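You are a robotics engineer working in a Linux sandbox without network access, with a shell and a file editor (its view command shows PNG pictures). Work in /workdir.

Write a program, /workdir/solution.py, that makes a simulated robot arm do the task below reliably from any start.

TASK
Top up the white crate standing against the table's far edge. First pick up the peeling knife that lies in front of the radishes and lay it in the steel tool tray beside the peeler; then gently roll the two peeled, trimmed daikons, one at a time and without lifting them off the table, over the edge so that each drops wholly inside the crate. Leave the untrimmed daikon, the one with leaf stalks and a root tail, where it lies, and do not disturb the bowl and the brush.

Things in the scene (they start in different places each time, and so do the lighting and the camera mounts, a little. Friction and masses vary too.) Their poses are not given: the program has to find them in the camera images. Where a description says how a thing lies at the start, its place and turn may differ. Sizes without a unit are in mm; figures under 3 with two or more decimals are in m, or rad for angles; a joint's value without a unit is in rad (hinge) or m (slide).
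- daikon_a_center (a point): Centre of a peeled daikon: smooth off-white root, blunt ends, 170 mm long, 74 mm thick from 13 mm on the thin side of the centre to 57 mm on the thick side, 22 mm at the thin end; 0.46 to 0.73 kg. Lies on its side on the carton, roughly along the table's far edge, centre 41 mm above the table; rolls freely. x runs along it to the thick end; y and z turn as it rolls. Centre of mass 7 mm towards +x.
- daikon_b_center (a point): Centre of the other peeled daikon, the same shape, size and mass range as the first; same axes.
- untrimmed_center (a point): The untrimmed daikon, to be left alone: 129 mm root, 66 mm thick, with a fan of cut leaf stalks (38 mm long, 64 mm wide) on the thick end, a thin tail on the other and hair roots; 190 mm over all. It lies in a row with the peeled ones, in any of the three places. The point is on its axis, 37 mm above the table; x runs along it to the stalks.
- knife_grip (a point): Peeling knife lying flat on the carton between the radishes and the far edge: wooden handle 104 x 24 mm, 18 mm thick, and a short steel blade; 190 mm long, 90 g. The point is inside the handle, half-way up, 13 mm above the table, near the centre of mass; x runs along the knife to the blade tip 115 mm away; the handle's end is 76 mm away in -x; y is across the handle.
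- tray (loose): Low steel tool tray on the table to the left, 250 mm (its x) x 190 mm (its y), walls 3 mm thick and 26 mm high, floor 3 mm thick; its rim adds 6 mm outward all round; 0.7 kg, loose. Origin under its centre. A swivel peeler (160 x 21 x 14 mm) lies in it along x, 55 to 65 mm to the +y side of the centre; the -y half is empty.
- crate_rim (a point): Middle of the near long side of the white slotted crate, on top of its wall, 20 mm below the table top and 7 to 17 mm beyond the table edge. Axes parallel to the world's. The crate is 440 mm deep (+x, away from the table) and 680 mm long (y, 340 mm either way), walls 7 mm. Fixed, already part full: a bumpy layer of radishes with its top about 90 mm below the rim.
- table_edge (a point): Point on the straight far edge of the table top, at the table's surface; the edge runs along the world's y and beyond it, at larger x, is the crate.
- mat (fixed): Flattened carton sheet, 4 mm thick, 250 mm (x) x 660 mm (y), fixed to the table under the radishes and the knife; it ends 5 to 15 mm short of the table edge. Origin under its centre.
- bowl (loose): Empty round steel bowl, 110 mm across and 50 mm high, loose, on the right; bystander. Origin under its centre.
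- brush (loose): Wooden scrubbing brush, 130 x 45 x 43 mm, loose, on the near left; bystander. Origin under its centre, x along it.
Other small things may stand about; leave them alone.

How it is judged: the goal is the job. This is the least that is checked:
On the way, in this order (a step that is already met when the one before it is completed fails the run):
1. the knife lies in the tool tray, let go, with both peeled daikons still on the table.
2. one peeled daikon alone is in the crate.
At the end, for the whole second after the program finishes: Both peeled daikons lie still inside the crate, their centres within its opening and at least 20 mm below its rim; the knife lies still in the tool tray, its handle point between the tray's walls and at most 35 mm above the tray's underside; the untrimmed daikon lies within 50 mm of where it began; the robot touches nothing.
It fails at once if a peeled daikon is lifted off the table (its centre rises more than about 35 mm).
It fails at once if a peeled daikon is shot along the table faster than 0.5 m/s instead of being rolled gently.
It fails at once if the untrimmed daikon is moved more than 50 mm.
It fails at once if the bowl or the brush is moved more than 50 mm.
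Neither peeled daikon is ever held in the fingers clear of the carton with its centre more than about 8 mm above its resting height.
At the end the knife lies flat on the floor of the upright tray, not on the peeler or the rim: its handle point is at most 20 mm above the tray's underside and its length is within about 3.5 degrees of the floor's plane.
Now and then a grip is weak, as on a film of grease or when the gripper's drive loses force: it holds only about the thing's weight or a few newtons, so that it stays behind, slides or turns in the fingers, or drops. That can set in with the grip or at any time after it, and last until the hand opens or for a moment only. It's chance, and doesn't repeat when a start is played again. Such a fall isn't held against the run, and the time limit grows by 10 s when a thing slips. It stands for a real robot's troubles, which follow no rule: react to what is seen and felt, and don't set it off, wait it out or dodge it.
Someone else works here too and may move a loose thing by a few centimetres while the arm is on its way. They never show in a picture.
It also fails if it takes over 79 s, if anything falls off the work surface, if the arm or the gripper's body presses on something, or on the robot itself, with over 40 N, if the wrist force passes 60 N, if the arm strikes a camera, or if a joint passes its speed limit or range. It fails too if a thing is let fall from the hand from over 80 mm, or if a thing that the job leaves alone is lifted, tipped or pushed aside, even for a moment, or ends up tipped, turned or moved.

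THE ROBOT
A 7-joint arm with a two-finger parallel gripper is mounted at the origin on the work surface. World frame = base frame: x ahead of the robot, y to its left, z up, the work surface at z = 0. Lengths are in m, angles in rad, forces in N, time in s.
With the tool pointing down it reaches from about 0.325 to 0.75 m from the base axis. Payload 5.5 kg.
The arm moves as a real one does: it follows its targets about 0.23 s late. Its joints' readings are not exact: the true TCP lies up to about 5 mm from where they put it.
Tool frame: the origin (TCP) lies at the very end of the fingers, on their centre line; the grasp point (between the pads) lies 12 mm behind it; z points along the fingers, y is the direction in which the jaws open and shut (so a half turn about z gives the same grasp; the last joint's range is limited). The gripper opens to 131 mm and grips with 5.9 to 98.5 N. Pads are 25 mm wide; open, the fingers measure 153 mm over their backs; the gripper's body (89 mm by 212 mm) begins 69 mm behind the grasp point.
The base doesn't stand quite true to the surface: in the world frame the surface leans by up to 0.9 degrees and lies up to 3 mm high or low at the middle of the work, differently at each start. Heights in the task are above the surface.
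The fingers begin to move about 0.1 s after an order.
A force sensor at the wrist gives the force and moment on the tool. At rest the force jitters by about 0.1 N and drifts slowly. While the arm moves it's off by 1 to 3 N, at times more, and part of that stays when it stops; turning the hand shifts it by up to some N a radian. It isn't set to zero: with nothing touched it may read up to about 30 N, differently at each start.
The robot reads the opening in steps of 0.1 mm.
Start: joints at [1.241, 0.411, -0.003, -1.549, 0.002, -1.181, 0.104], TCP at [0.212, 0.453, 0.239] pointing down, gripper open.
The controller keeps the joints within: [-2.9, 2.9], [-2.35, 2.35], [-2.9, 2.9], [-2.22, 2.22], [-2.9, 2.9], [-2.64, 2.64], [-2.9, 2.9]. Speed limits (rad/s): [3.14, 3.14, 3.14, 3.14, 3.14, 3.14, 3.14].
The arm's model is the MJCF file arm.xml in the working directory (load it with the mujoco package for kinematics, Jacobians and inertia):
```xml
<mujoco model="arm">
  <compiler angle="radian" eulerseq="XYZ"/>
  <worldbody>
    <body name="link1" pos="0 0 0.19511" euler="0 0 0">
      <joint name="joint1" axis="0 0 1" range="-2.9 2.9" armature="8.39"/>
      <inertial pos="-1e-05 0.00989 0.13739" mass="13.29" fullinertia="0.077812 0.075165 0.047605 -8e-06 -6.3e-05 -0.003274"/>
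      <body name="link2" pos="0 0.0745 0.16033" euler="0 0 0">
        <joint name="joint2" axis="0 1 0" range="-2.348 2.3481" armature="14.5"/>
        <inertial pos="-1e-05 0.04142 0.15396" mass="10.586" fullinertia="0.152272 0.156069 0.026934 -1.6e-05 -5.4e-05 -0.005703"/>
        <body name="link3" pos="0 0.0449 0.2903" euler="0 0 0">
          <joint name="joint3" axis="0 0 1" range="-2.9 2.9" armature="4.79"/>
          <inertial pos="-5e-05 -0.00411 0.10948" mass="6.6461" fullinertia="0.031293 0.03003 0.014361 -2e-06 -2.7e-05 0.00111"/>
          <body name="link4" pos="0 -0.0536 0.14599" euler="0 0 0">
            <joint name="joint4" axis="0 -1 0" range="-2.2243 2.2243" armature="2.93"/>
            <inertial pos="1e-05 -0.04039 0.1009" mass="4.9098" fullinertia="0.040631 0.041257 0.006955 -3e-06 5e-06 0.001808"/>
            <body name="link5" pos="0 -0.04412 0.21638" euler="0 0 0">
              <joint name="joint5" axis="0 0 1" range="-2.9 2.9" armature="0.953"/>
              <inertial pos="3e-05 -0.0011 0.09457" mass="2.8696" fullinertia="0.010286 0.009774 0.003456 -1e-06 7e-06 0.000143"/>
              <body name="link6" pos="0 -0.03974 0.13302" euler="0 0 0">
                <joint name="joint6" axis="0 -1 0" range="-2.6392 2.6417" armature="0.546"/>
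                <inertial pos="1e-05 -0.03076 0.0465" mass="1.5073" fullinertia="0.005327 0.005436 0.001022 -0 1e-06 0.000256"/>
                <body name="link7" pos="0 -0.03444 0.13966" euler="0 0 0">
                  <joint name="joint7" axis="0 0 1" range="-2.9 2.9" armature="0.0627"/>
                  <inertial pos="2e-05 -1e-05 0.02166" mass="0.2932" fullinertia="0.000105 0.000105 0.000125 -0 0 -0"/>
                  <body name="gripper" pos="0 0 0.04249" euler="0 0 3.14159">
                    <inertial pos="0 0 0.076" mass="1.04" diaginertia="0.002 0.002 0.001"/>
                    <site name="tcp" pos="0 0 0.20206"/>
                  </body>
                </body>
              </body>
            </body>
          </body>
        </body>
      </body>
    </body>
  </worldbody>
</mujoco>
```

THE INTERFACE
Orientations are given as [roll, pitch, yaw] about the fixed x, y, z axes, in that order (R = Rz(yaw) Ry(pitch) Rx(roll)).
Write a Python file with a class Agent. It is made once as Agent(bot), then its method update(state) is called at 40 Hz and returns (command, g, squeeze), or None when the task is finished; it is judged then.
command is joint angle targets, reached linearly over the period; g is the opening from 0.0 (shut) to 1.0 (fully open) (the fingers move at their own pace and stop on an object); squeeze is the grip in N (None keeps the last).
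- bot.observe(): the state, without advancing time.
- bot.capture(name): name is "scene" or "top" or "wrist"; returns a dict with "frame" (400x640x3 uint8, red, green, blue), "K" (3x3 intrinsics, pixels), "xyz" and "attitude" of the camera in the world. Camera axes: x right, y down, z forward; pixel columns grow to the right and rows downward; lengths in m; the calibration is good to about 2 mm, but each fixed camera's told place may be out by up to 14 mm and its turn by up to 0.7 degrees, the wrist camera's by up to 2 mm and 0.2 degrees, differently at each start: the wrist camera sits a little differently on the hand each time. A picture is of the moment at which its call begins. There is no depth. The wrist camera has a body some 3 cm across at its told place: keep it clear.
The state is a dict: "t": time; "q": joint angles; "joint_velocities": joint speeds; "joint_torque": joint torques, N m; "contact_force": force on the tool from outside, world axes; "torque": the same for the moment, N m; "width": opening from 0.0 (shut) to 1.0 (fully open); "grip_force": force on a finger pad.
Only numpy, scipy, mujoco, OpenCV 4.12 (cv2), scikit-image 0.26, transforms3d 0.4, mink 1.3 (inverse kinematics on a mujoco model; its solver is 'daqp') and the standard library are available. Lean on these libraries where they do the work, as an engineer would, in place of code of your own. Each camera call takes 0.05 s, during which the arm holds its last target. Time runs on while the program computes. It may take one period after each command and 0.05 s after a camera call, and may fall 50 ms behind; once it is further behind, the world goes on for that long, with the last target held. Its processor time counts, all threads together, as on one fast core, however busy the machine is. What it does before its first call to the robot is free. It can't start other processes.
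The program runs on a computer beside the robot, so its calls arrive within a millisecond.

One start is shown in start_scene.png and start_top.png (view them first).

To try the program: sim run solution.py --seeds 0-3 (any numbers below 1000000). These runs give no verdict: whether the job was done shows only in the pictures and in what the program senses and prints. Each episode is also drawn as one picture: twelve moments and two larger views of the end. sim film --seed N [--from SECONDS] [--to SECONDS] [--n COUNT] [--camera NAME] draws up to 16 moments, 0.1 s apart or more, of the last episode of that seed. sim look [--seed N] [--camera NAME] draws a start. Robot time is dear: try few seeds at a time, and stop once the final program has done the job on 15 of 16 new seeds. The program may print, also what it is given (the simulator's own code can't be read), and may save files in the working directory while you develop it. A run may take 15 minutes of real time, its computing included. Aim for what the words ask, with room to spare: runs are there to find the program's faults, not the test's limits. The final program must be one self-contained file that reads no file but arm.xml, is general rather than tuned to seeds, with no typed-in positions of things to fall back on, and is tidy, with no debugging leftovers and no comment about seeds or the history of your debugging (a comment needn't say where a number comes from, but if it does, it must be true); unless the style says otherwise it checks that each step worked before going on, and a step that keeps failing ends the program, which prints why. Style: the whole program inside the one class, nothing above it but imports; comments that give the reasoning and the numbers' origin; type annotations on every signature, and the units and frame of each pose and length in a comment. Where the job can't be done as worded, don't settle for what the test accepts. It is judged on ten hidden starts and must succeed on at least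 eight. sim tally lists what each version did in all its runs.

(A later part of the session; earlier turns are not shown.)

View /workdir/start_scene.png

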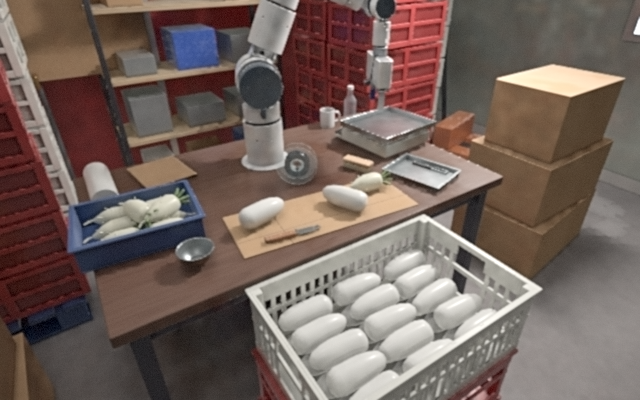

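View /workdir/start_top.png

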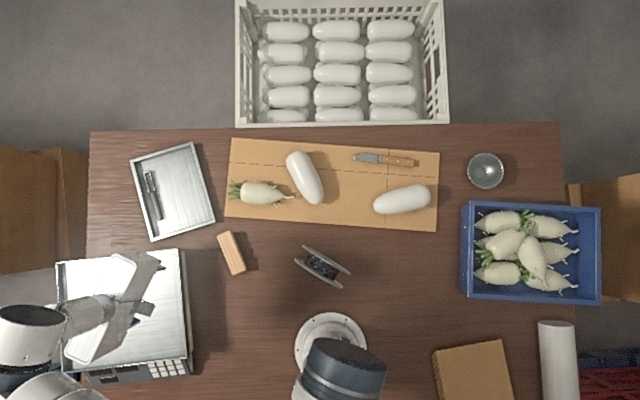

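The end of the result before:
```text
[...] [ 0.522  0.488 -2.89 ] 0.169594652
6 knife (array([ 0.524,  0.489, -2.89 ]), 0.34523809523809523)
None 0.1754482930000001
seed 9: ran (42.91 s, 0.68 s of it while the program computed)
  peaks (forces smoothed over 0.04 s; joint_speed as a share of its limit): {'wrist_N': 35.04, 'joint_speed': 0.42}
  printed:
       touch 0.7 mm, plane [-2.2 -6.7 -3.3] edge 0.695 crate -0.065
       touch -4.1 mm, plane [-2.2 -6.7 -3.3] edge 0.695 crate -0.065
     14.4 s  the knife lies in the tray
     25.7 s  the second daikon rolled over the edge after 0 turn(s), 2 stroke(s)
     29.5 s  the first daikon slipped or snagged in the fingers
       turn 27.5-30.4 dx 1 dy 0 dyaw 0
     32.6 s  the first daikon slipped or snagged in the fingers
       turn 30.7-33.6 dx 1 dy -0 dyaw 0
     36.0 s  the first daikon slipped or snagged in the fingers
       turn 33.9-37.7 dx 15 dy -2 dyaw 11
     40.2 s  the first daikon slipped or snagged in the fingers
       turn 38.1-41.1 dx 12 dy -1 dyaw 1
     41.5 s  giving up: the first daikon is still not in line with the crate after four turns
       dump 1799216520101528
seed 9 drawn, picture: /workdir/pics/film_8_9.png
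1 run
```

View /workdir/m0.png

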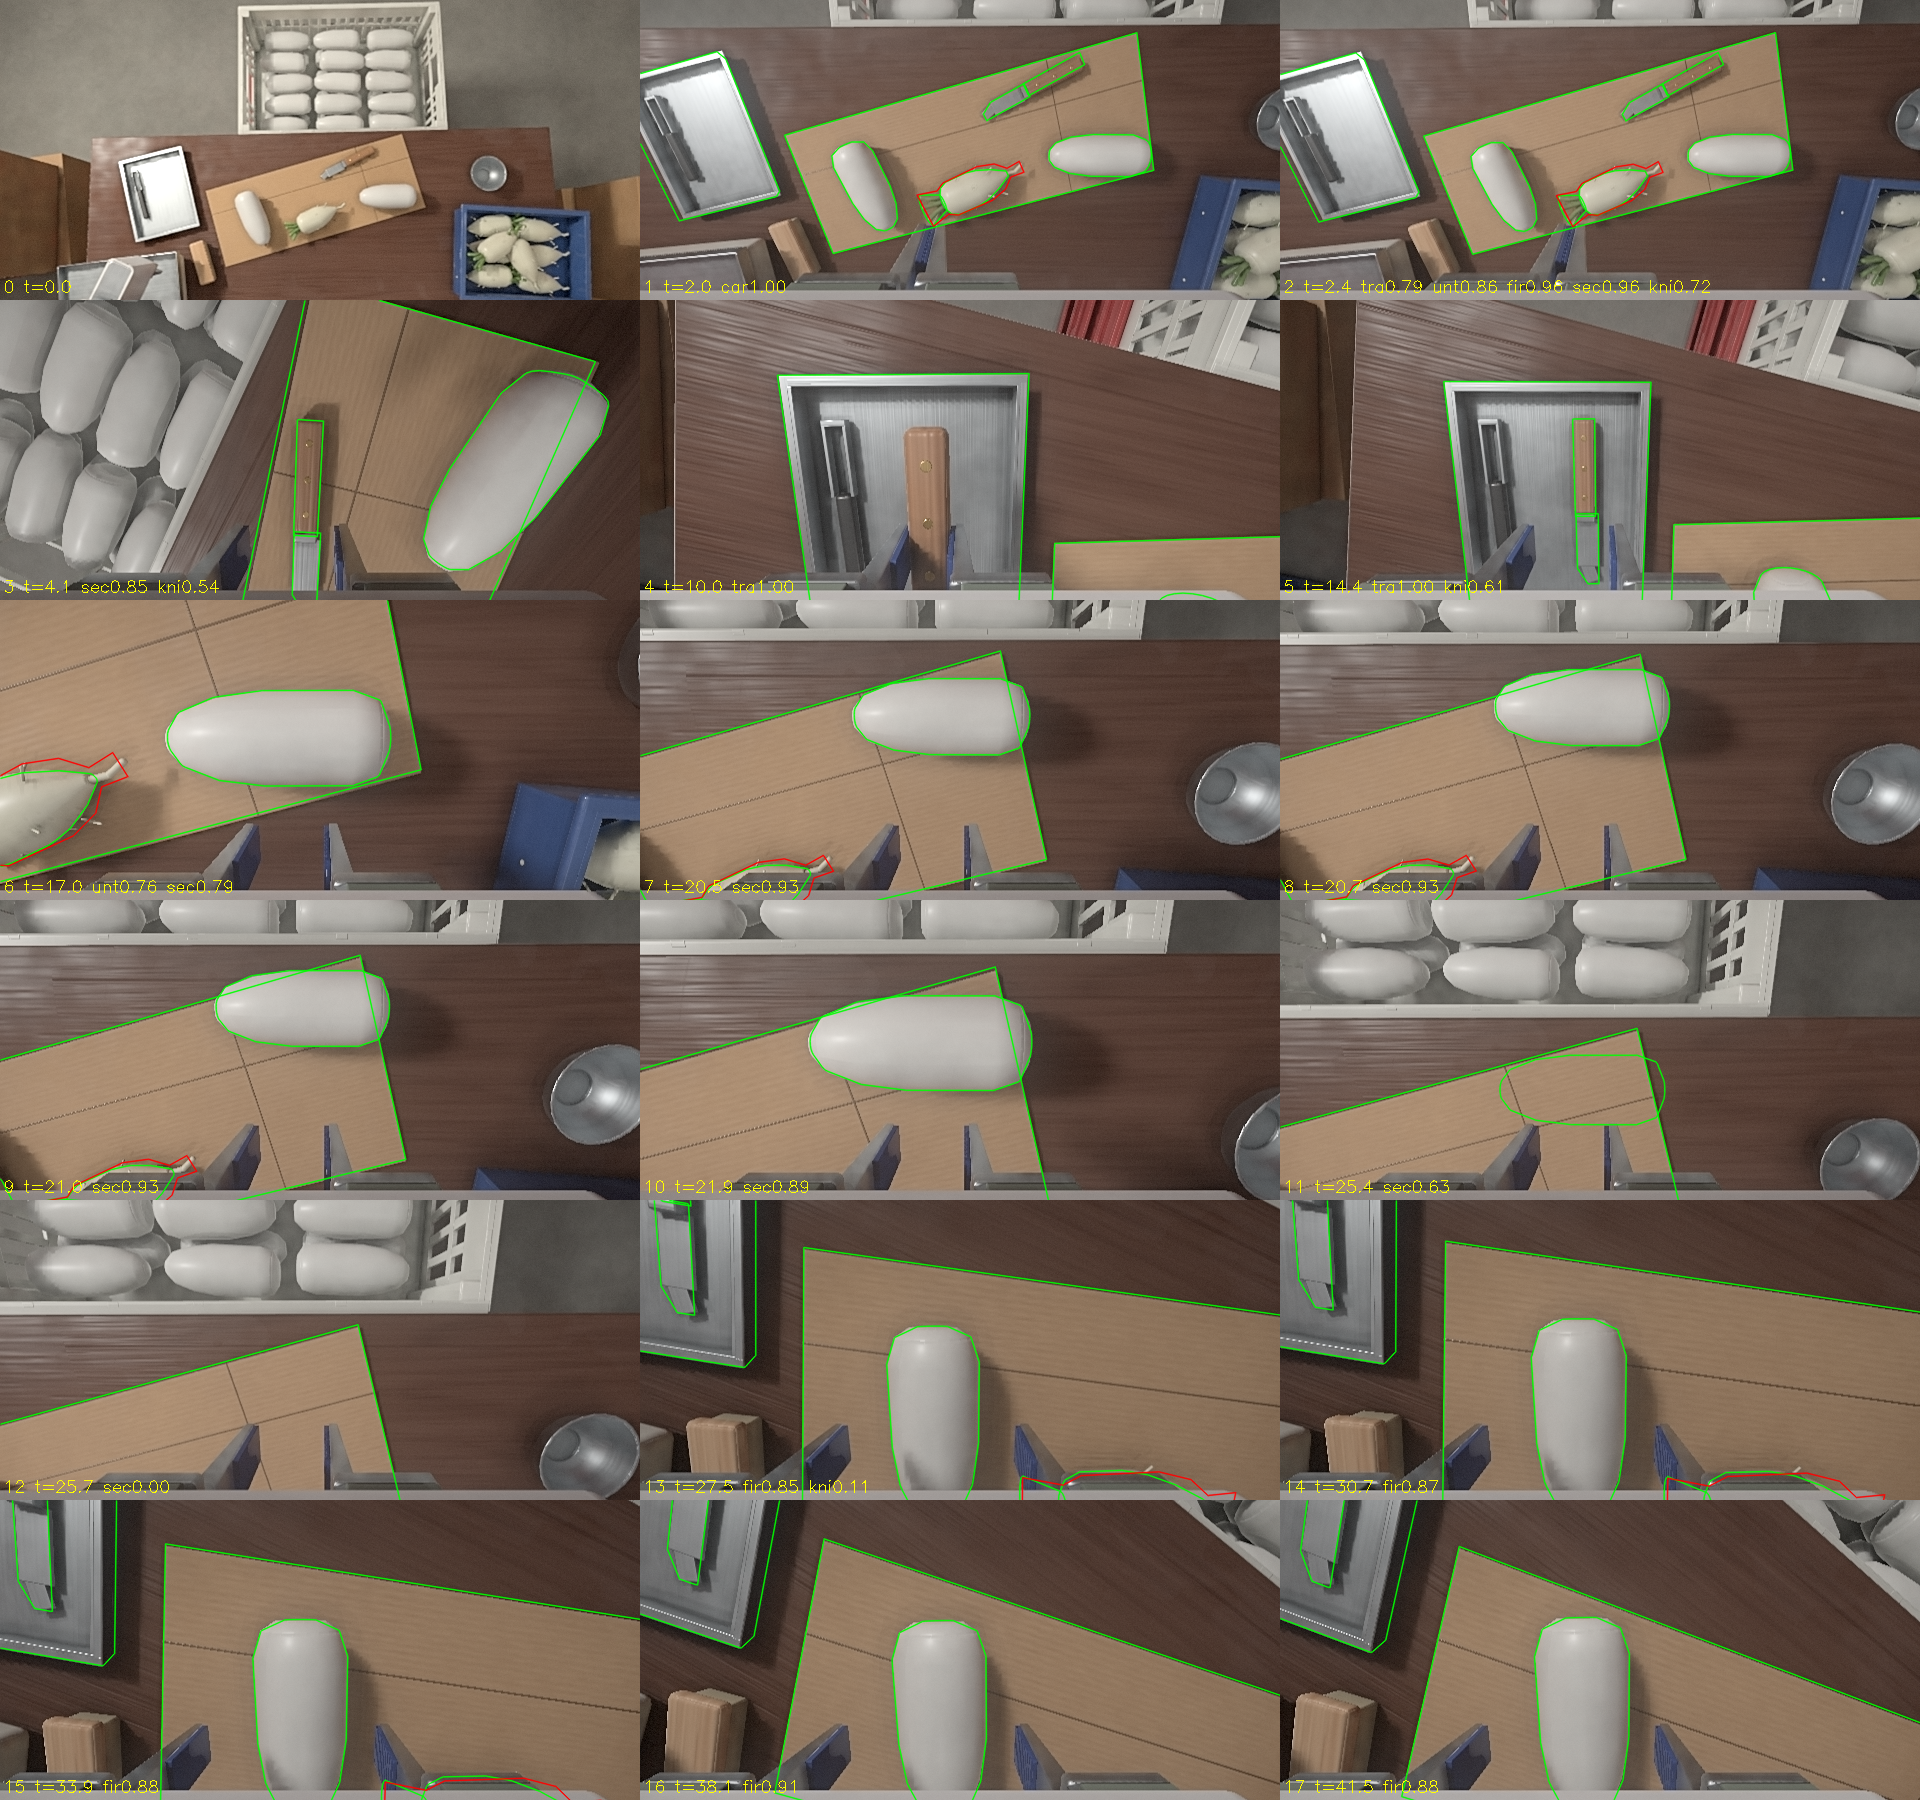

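```bash
cd /workdir; cat > dev/tr.py <<'E'
import pickle,sys,numpy as np
np.set_printoptions(precision=1,suppress=True,linewidth=200)
L=pickle.load(open(f'dev/s{sys.argv[1]}.pkl','rb'))['log'];L=L[(L[:,0]>float(sys.argv[2]))&(L[:,0]<float(sys.argv[3]))].copy()
L[:,9:12]-=L[0,9:12];L[:,[1,2,3,5,6,7,12]]*=1000;L[:,[4,8]]*=57.3
for r in L[::int(sys.argv[4])]: print('%.2f'%r[0],r[1:5],r[5:9]-r[1:5],r[9:12],r[12:])
E
python dev/tr.py 9 28.4 30 2; python dev/tr.py 9 34.9 37.2 2; echo; python dev/tr.py 9 5.5 7.8 3;echo; python dev/tr.py 9 11.8 13.9 3
```

```text
28.41 [424.3 222.3  29.5  23.4] [ 0.2  0.1 30.   0. ] [0. 0. 0.] [102.   0.]
28.46 [424.3 222.3  27.8  23.4] [-0.  -0.  24.2  0. ] [-0.6 -0.3 -0.4] [102.   0.]
28.51 [424.3 222.3  27.3  23.4] [-0.3 -0.2 18.2  0. ] [-0.4 -0.6 -0.7] [102.   0.]
28.56 [424.3 222.3  27.3  23.4] [-0.6 -0.3 12.7  0. ] [-0.5 -0.2 -1.7] [102.   0.]
28.61 [424.3 222.3  27.3  23.4] [-0.6 -0.4  8.6  0. ] [-0.2 -0.2 -1.3] [102.   0.]
28.66 [424.3 222.3  27.3  23.4] [-0.5 -0.3  5.9  0. ] [-0.3 -0.2 -0.9] [102.   0.]
28.71 [424.3 222.3  27.3  23.4] [-0.3 -0.1  4.1  0. ] [-0.2 -0.4 -0.4] [102.   0.]
28.76 [424.3 222.3  27.3  23.4] [-0.  0.  3.  0.] [-0.5 -0.1 -0.4] [102.   0.]
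28.81 [424.3 222.3  27.3  23.4] [0.2 0.2 2.2 0. ] [-0.2 -0.6 -0.2] [102.   0.]
28.86 [424.3 222.3  27.3  23.4] [0.3 0.2 1.7 0. ] [-0.4 -0.3 -0.2] [102.   0.]
28.91 [424.3 222.3  27.3  23.4] [0.3 0.3 1.3 0. ] [-0.4 -0.5 -0.3] [96.9  0. ]
28.96 [424.3 222.3  27.3  23.4] [0.3 0.3 1.  0. ] [-0.2 -0.1 -0.6] [87.5  0. ]
29.01 [424.3 222.3  27.3  23.4] [0.3 0.2 0.8 0. ] [-0.4 -0.4 -0.5] [76.6  0. ]
29.06 [424.3 222.3  27.3  23.4] [0.3 0.3 0.7 0. ] [-1.2  0.4  4. ] [73. 25.]
29.11 [424.3 222.3  27.3  23.4] [0.3 0.3 0.7 0. ] [-1.6  0.2  5.8] [73. 25.]
29.16 [424.3 222.3  27.3  23.4] [0.3 0.3 0.7 0. ] [-1.9  0.2  6.9] [73. 25.]
29.21 [425.  222.3  27.3  23.4] [-0.4  0.3  0.7  0. ] [-2.2  0.3  7.9] [73. 25.]
29.26 [426.5 222.3  27.3  23.4] [-1.9  0.3  0.7  0. ] [-1.8 -0.6  7.8] [73. 25.]
29.31 [429.  222.3  27.3  23.4] [-4.4  0.3  0.7 -0. ] [-2.5 -0.   9.8] [73. 25.]
29.36 [432.3 222.3  27.2  23.5] [-7.7  0.3  0.7 -0.1] [-3.2  0.  14.5] [73. 25.]
29.41 [436.3 222.4  27.2  23.7] [-11.7   0.2   0.7  -0.3] [-5.2  0.4 23.6] [73. 25.]
29.46 [440.1 222.6  27.2  24.7] [-15.5  -0.    0.7  -1.3] [-8.9 -1.  29.8] [73. 25.]
29.51 [424.7 222.6  27.9  23.5] [ 0.4  0.  -0.   0.1] [-10.8  -2.5  30.4] [73. 25.]
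29.56 [424.7 222.6  27.9  23.5] [ 2.3  0.2 -0.1  0.3] [-10.9  -2.4  34.9] [73. 25.]
29.61 [424.7 222.6  27.9  23.5] [ 3.1  0.3 -0.1  0.2] [-5.4 -2.2 25.9] [73. 25.]
29.66 [424.7 222.6  27.9  23.5] [ 2.8  1.3 -1.2  0.3] [ 0.3  1.1 -0.6] [78.2  0. ]
29.71 [424.7 222.6  27.9  23.5] [ 2.3  0.7 -1.5  0.3] [-0.9 -0.2 -0.5] [87.6  0. ]
29.76 [424.7 222.6  27.9  23.5] [ 1.9 -0.3 -1.5  0.1] [ 0.1 -0.7  1.3] [96.5  0. ]
29.81 [424.7 222.6  27.9  23.5] [ 0.3 -0.7 -2.6  0.1] [-0.9 -0.1 -0.8] [100.1   0. ]
29.86 [424.7 222.6  28.   23.5] [-0.5 -1.1 -2.8  0.1] [-1.  -0.6 -0.1] [101.4   0. ]
29.91 [424.7 222.6  29.6  23.5] [-0.5 -1.1 -4.2  0. ] [-0.1 -0.3 -0.2] [101.8   0. ]
29.96 [424.7 222.6  34.4  23.5] [-0.7 -0.9 -8.8  0. ] [-0.7 -0.5 -0.7] [101.9   0. ]
34.91 [430.9 221.1  27.3  24.1] [0.5 0.5 8.3 0. ] [0. 0. 0.] [102.   0.]
34.96 [430.9 221.1  27.3  24.1] [0.3 0.4 5.7 0. ] [-0.4  0.8 -0. ] [102.   0.]
35.01 [430.9 221.1  27.3  24.1] [0.4 0.4 4.1 0. ] [-0.2  0.7  0.1] [102.   0.]
35.06 [430.9 221.1  27.3  24.1] [0.5 0.5 3.  0. ] [-0.1  0.5  0.3] [102.   0.]
35.11 [430.9 221.1  27.3  24.1] [0.5 0.5 2.3 0. ] [-0.6  0.6  0.4] [102.   0.]
35.16 [430.9 221.1  27.3  24.1] [0.5 0.5 1.8 0. ] [-0.4  0.4  0.4] [102.   0.]
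35.21 [430.9 221.1  27.3  24.1] [0.5 0.5 1.4 0. ] [-0.9  0.7  0.6] [100.3   0. ]
35.26 [430.9 221.1  27.3  24.1] [0.4 0.5 1.1 0. ] [-0.5  0.9  0.2] [92.5  0. ]
35.31 [430.9 221.1  27.3  24.1] [0.3 0.4 0.8 0. ] [-0.4  0.7  0.4] [82.1  0. ]
35.36 [430.9 221.1  27.3  24.1] [0.3 0.4 0.6 0. ] [-1.3  1.2  5. ] [73. 25.]
35.41 [430.9 221.1  27.3  24.1] [0.3 0.4 0.6 0. ] [-1.1  0.7  3.4] [73. 25.]
35.46 [430.9 221.1  27.3  24.1] [0.3 0.4 0.6 0. ] [-1.7  1.2  5.7] [73. 25.]
35.51 [431.1 221.1  27.3  24.1] [0.1 0.4 0.6 0. ] [-1.7  0.8  7.3] [73. 25.]
35.56 [432.2 221.2  27.2  24.3] [-1.   0.4  0.6 -0.2] [-2.4  1.1  8.3] [73. 25.]
35.61 [434.1 221.3  27.2  24.8] [-2.9  0.2  0.6 -0.7] [-2.4  0.9  8.7] [73. 25.]
35.66 [436.7 221.5  27.2  25.8] [-5.5 -0.   0.6 -1.6] [-3.3  1.5 11.7] [73. 25.]
35.71 [439.7 222.   27.2  27.7] [-8.4 -0.5  0.6 -3.4] [-5.3  3.  19. ] [73. 25.]
35.76 [442.7 222.4  27.2  29.8] [-11.2  -1.1   0.6  -5.1] [-8.1  3.3 26.6] [73. 25.]
35.81 [445.5 223.   27.2  32.2] [-13.2  -2.    0.6  -6.9] [-9.6  2.  28.7] [73. 25.]
35.86 [448.2 223.5  27.1  34.6] [-14.4  -2.8   0.6  -8.3] [-9.8  0.7 28.3] [73. 25.]
35.91 [450.8 224.   27.1  37.1] [-14.9  -3.4   0.6  -9.5] [-9.7 -0.  29.5] [73. 25.]
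35.96 [438.2 220.8  27.7  29.2] [0. 0. 0. 0.] [-9.8 -1.  30.3] [73. 25.]
36.01 [438.2 220.8  27.7  29.2] [ 2.5  0.3 -0.   1.8] [-9.3 -1.3 30.9] [73. 25.]
36.06 [438.2 220.8  27.7  29.2] [ 4.7  0.6 -0.1  3. ] [-8.7 -0.8 33.6] [73. 25.]
36.11 [438.2 220.8  27.7  29.2] [ 5.7  0.6 -0.1  3.8] [-7.2 -1.4 31. ] [73. 25.]
36.16 [438.2 220.8  27.7  29.2] [ 6.1  0.7 -0.1  4.4] [-6.7 -0.8 28.7] [73. 25.]
36.21 [438.2 220.8  27.7  29.2] [ 6.3  0.7 -0.1  4.7] [-6.4 -1.  26.7] [73. 25.]
36.26 [438.2 220.8  27.7  29.2] [ 6.5  0.8 -0.1  4.9] [-6.1 -1.2 25.5] [73. 25.]
36.31 [438.2 220.8  27.7  29.2] [ 6.6  0.8 -0.1  5.1] [-6.  -1.  25.3] [73. 25.]
36.36 [438.2 220.8  27.7  29.2] [ 6.6  0.8 -0.1  5.2] [-5.8 -0.8 24.8] [73. 25.]
36.41 [438.2 220.8  27.7  29.2] [ 6.7  0.8 -0.1  5.3] [-5.7 -1.1 24.9] [73. 25.]
36.46 [438.2 220.8  27.7  29.2] [ 6.7  0.8 -0.1  5.3] [-5.7 -1.2 24.5] [73. 25.]
36.51 [438.2 220.8  27.7  29.2] [ 6.7  0.8 -0.1  5.3] [-5.7 -1.1 24.6] [73. 25.]
36.56 [438.2 220.8  27.7  29.2] [ 6.7  0.8 -0.1  5.4] [-5.7 -0.8 24.5] [73. 25.]
36.61 [438.2 220.8  27.7  29.2] [ 6.7  0.8 -0.1  5.4] [-5.6 -1.1 24.2] [73. 25.]
36.66 [438.2 220.8  27.7  29.2] [ 6.7  0.8 -0.1  5.4] [-5.5 -0.9 24.5] [73. 25.]
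36.71 [438.2 220.8  27.7  29.2] [ 6.7  0.8 -0.1  5.4] [-5.7 -1.  24.4] [73. 25.]
36.76 [438.2 220.8  27.7  29.2] [ 6.7  0.8 -0.1  5.4] [-5.6 -1.  24.2] [73. 25.]
36.81 [438.2 220.8  27.7  29.2] [ 6.7  0.8 -0.1  5.4] [-5.5 -0.8 24.2] [73. 25.]
36.86 [438.2 220.8  27.7  29.2] [ 6.7  0.8 -0.1  5.4] [-5.7 -1.1 24.3] [73. 25.]
36.91 [438.2 220.8  27.7  29.2] [ 7.   1.2 -0.5  5.4] [3.3 1.9 0.6] [74.7  0. ]
36.96 [438.2 220.8  27.7  29.2] [ 5.8  1.  -1.6  5.5] [-1.5  0.6  0.1] [82.5  0. ]
37.01 [438.2 220.8  27.7  29.2] [ 6.1  0.8 -1.5  5.5] [-0.3  0.6  0.6] [92.8  0. ]
37.06 [438.2 220.8  27.7  29.2] [ 6.6  1.  -1.4  5.5] [-0.   0.8  0.5] [98.8  0. ]
37.11 [438.2 220.8  27.7  29.2] [ 6.9  1.5 -1.4  5.5] [-0.5  1.1  0.3] [100.9   0. ]
37.16 [438.2 220.8  28.2  29.2] [ 7.5  1.8 -1.6  5.5] [-0.4  1.   1. ] [101.6   0. ]

5.51 [ 595.4 -100.     8.2  -63.6] [0.7 0.7 2.9 0.1] [0. 0. 0.] [52.  0.]
5.58 [ 595.4 -100.     7.3  -63.6] [0.8 0.7 3.  0.1] [0.1 0.1 0.3] [52.  0.]
5.66 [ 595.4 -100.     6.4  -63.6] [0.8 0.7 3.1 0.1] [-0.1 -0.   0.3] [52.  0.]
5.73 [ 595.4 -100.     5.5  -63.6] [0.7 0.7 3.2 0.1] [ 0.2 -0.3  0.2] [52.  0.]
5.81 [ 595.4 -100.     4.6  -63.6] [0.6 0.7 3.1 0.1] [0.  0.  0.2] [52.  0.]
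5.88 [ 595.4 -100.     3.7  -63.6] [0.4 0.5 3.  0.1] [-0.1  0.3 -0.1] [52.  0.]
5.96 [ 595.4 -100.     2.8  -63.6] [ 0.2 -0.1  3.1  0. ] [-0.1 -0.  -0.1] [52.  0.]
6.03 [ 595.4 -100.     1.9  -63.6] [ 0.1 -0.1  3.   0. ] [0.1 0.4 0.3] [52.  0.]
6.11 [ 595.4 -100.     1.   -63.6] [ 0.1 -0.   3.   0. ] [0.  0.2 0.4] [52.  0.]
6.18 [ 595.4 -100.     0.1  -63.6] [ 0.1 -0.2  3.   0. ] [-0.2  0.1 -0. ] [52.  0.]
6.26 [ 595.4 -100.     5.2  -63.6] [ 0.1 -0.1 -3.   0. ] [0.1 1.1 6.9] [52.   3.9]
6.33 [ 595.4 -100.     5.2  -63.6] [ 0.1 -0.1 -3.1  0. ] [-1.6  1.7 11.5] [52.   5.8]
6.41 [ 595.4 -100.     5.2  -63.6] [ 0.1 -0.1 -3.1  0. ] [-1.3  2.  10.4] [52.   5.2]
6.48 [ 595.4 -100.     5.2  -63.6] [ 0.1 -0.1 -3.1  0. ] [-1.2  1.5 10.2] [52.   5.1]
6.56 [ 595.4 -100.     5.2  -63.6] [-1.8 -1.  -3.2  0. ] [-7.1 -2.4 11.1] [46.9  5.7]
6.63 [ 595.4 -100.     5.2  -63.6] [-2.3 -2.2 -3.2 -0.1] [-3.7 -2.3  6.7] [32.2  3.1]
6.71 [ 595.4 -100.     5.2  -63.6] [-1.8 -1.5 -3.1 -0. ] [-1.9 -1.6  4.2] [23.8 40.3]
6.78 [ 595.4 -100.     5.2  -63.6] [-1.9 -1.6 -3.2 -0.1] [-1.8 -0.4  5.2] [23.8 42.1]
6.86 [ 595.4 -100.     6.7  -63.6] [-1.9 -1.5 -4.6 -0. ] [-2.  -1.6  4.9] [23.8 41.5]
6.93 [ 595.4 -100.    14.8  -63.6] [ -1.9  -1.6 -12.8  -0.1] [-1.8 -0.8  5.2] [23.8 41.9]
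7.01 [ 595.4 -100.    31.   -63.6] [ -1.9  -1.5 -28.9  -0. ] [ 0.4 -2.3  0.8] [23.8 40.7]
7.08 [ 595.4 -100.    52.8  -63.6] [ -4.7  -0.5 -48.5  -0. ] [-0.4 -0.1 -3.7] [23.8 39.9]
7.16 [ 595.4 -100.    75.5  -63.6] [ -5.9  -0.5 -61.4  -0.1] [-0.  -0.5 -2.6] [23.8 39.9]
7.23 [ 595.4 -100.    94.   -63.6] [ -4.6  -0.9 -64.   -0.1] [ 0.1  0.2 -2. ] [23.8 39.9]
7.31 [ 595.4 -100.   104.9  -63.6] [ -2.7  -0.8 -56.2  -0. ] [-0.1 -0.5 -0.7] [23.8 39.9]
7.38 [ 595.4 -100.   108.1  -63.6] [ -1.8  -1.3 -41.1  -0.1] [ 0.2 -0.7  0.1] [23.8 39.9]
7.46 [ 595.4 -100.   108.2  -63.6] [ -0.9  -1.3 -25.6  -0.1] [0.  0.3 0.8] [23.8 39.9]
7.53 [ 595.4 -100.   108.2  -63.6] [ -0.7  -1.2 -15.   -0.1] [-0.1  0.   0.1] [23.8 39.9]
7.61 [ 595.4 -100.   108.2  -63.6] [-0.9 -1.3 -8.9 -0.1] [-0.1  0.1  0. ] [23.8 39.9]
7.68 [ 595.4 -100.   108.2  -63.6] [-1.1 -1.1 -5.7 -0.1] [-0.1  0.3 -0.3] [23.8 39.9]
7.76 [ 595.4 -100.   108.2  -63.6] [-1.3 -1.2 -3.8 -0.1] [ 0.2  0.3 -0.7] [23.8 39.9]

11.81 [527.1 490.1   4.6  14. ] [-0.4  0.6  2.9  0. ] [0. 0. 0.] [23.8 39.9]
11.88 [527.1 490.1   3.7  14. ] [-0.4  0.6  2.9  0. ] [-0.2 -0.1  0.1] [23.8 39.9]
11.96 [527.1 490.1   2.8  14. ] [-0.4  0.6  2.8  0. ] [ 0.3 -0.4  0.3] [23.8 39.9]
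12.03 [527.1 490.1   1.9  14. ] [-0.5  0.6  2.8  0. ] [ 0.  -0.5  0.2] [23.8 39.9]
12.11 [527.1 490.1   1.   14. ] [-0.5  0.6  2.8  0. ] [-0.1 -0.   0.1] [23.8 39.9]
12.18 [527.1 490.1   0.1  14. ] [-0.3  0.3  2.9  0. ] [0.1 0.2 0.4] [23.8 39.9]
12.26 [527.1 490.1  -0.8  14. ] [-0.  0.  3. -0.] [ 0.6 -0.6  0.1] [23.8 39.9]
12.33 [527.1 490.1  -1.7  14. ] [-0.1  0.1  3.  -0. ] [0.6 0.2 0.4] [23.8 39.9]
12.41 [527.1 490.1  -2.6  14. ] [-0.1  0.1  2.9  0. ] [-0.1  0.1  0.4] [23.8 39.9]
12.48 [527.1 490.1  -3.5  14. ] [-0.   0.   2.9 -0. ] [-0.2  0.   0.3] [23.8 39.9]
12.56 [527.1 490.1  -0.4  14. ] [-0.   0.1 -1.  -0. ] [ 0.3 -0.3  5.1] [23.8 39.9]
12.63 [527.1 490.1  -0.4  14. ] [ 0.2  0.2 -1.   0. ] [-0.4 -0.5  7.8] [23.8 39.9]
12.71 [527.1 490.1  -0.4  14. ] [ 0.2  0.2 -1.  -0. ] [-0.5 -0.5  7.1] [23.8 39.9]
12.78 [527.1 490.1  -0.4  14. ] [ 0.2  0.2 -1.  -0. ] [-0.6 -0.6  7.1] [23.8 39.9]
12.86 [527.1 490.1  -0.4  14. ] [ 0.3  0.4 -1.2 -0. ] [0.1 0.6 6. ] [28.9  2.4]
12.93 [527.1 490.1  -0.4  14. ] [ 0.2  0.7 -1.2  0. ] [-0.2  1.3  5.8] [41.3  2.2]
13.01 [527.1 490.1  -0.4  14. ] [ 0.1  0.7 -1.2 -0. ] [-0.7  1.6  5.7] [45.   2.3]
13.08 [527.1 490.1  -0.4  14. ] [ 0.1  0.7 -1.2  0. ] [-0.4  1.5  5.2] [45.8  2. ]
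13.16 [527.1 490.1   0.8  14. ] [ 0.1  0.7 -2.3  0. ] [-0.4  1.7  5.3] [46.  2.]
13.23 [527.1 490.1   7.8  14. ] [ 0.1  0.7 -9.3  0. ] [0.3 2.  4.2] [46.   1.5]
13.31 [527.1 490.1  22.9  14. ] [ -0.3  -0.2 -24.4  -0. ] [1.5 1.2 3.6] [46.   1.2]
13.38 [527.1 490.1  45.6  14. ] [ -2.5  -2.8 -46.3  -0. ] [-0.5 -0.9 -0.9] [46.  0.]
13.46 [527.1 490.1  73.4  14. ] [ -3.8  -4.6 -66.9  -0.1] [-0.3 -0.4 -1.1] [46.  0.]
13.53 [527.1 490.1 102.6  14. ] [ -3.6  -4.1 -80.5  -0. ] [-0.3  0.5 -0.2] [46.  0.]
13.61 [527.1 490.1 129.   14. ] [ -2.2  -2.9 -85.5  -0. ] [0.7 0.5 0.2] [46.  0.]
13.68 [527.1 490.1 149.4  14. ] [ -1.4  -2.2 -81.6  -0.1] [ 0.3 -0.2  0.8] [46.  0.]
13.76 [527.1 490.1 161.8  14. ] [ -0.6  -1.3 -68.6  -0. ] [0.6 0.6 1.2] [46.  0.]
13.83 [527.1 490.1 166.4  14. ] [  0.1  -0.7 -49.7  -0. ] [0.5 0.3 2. ] [46.  0.]
```

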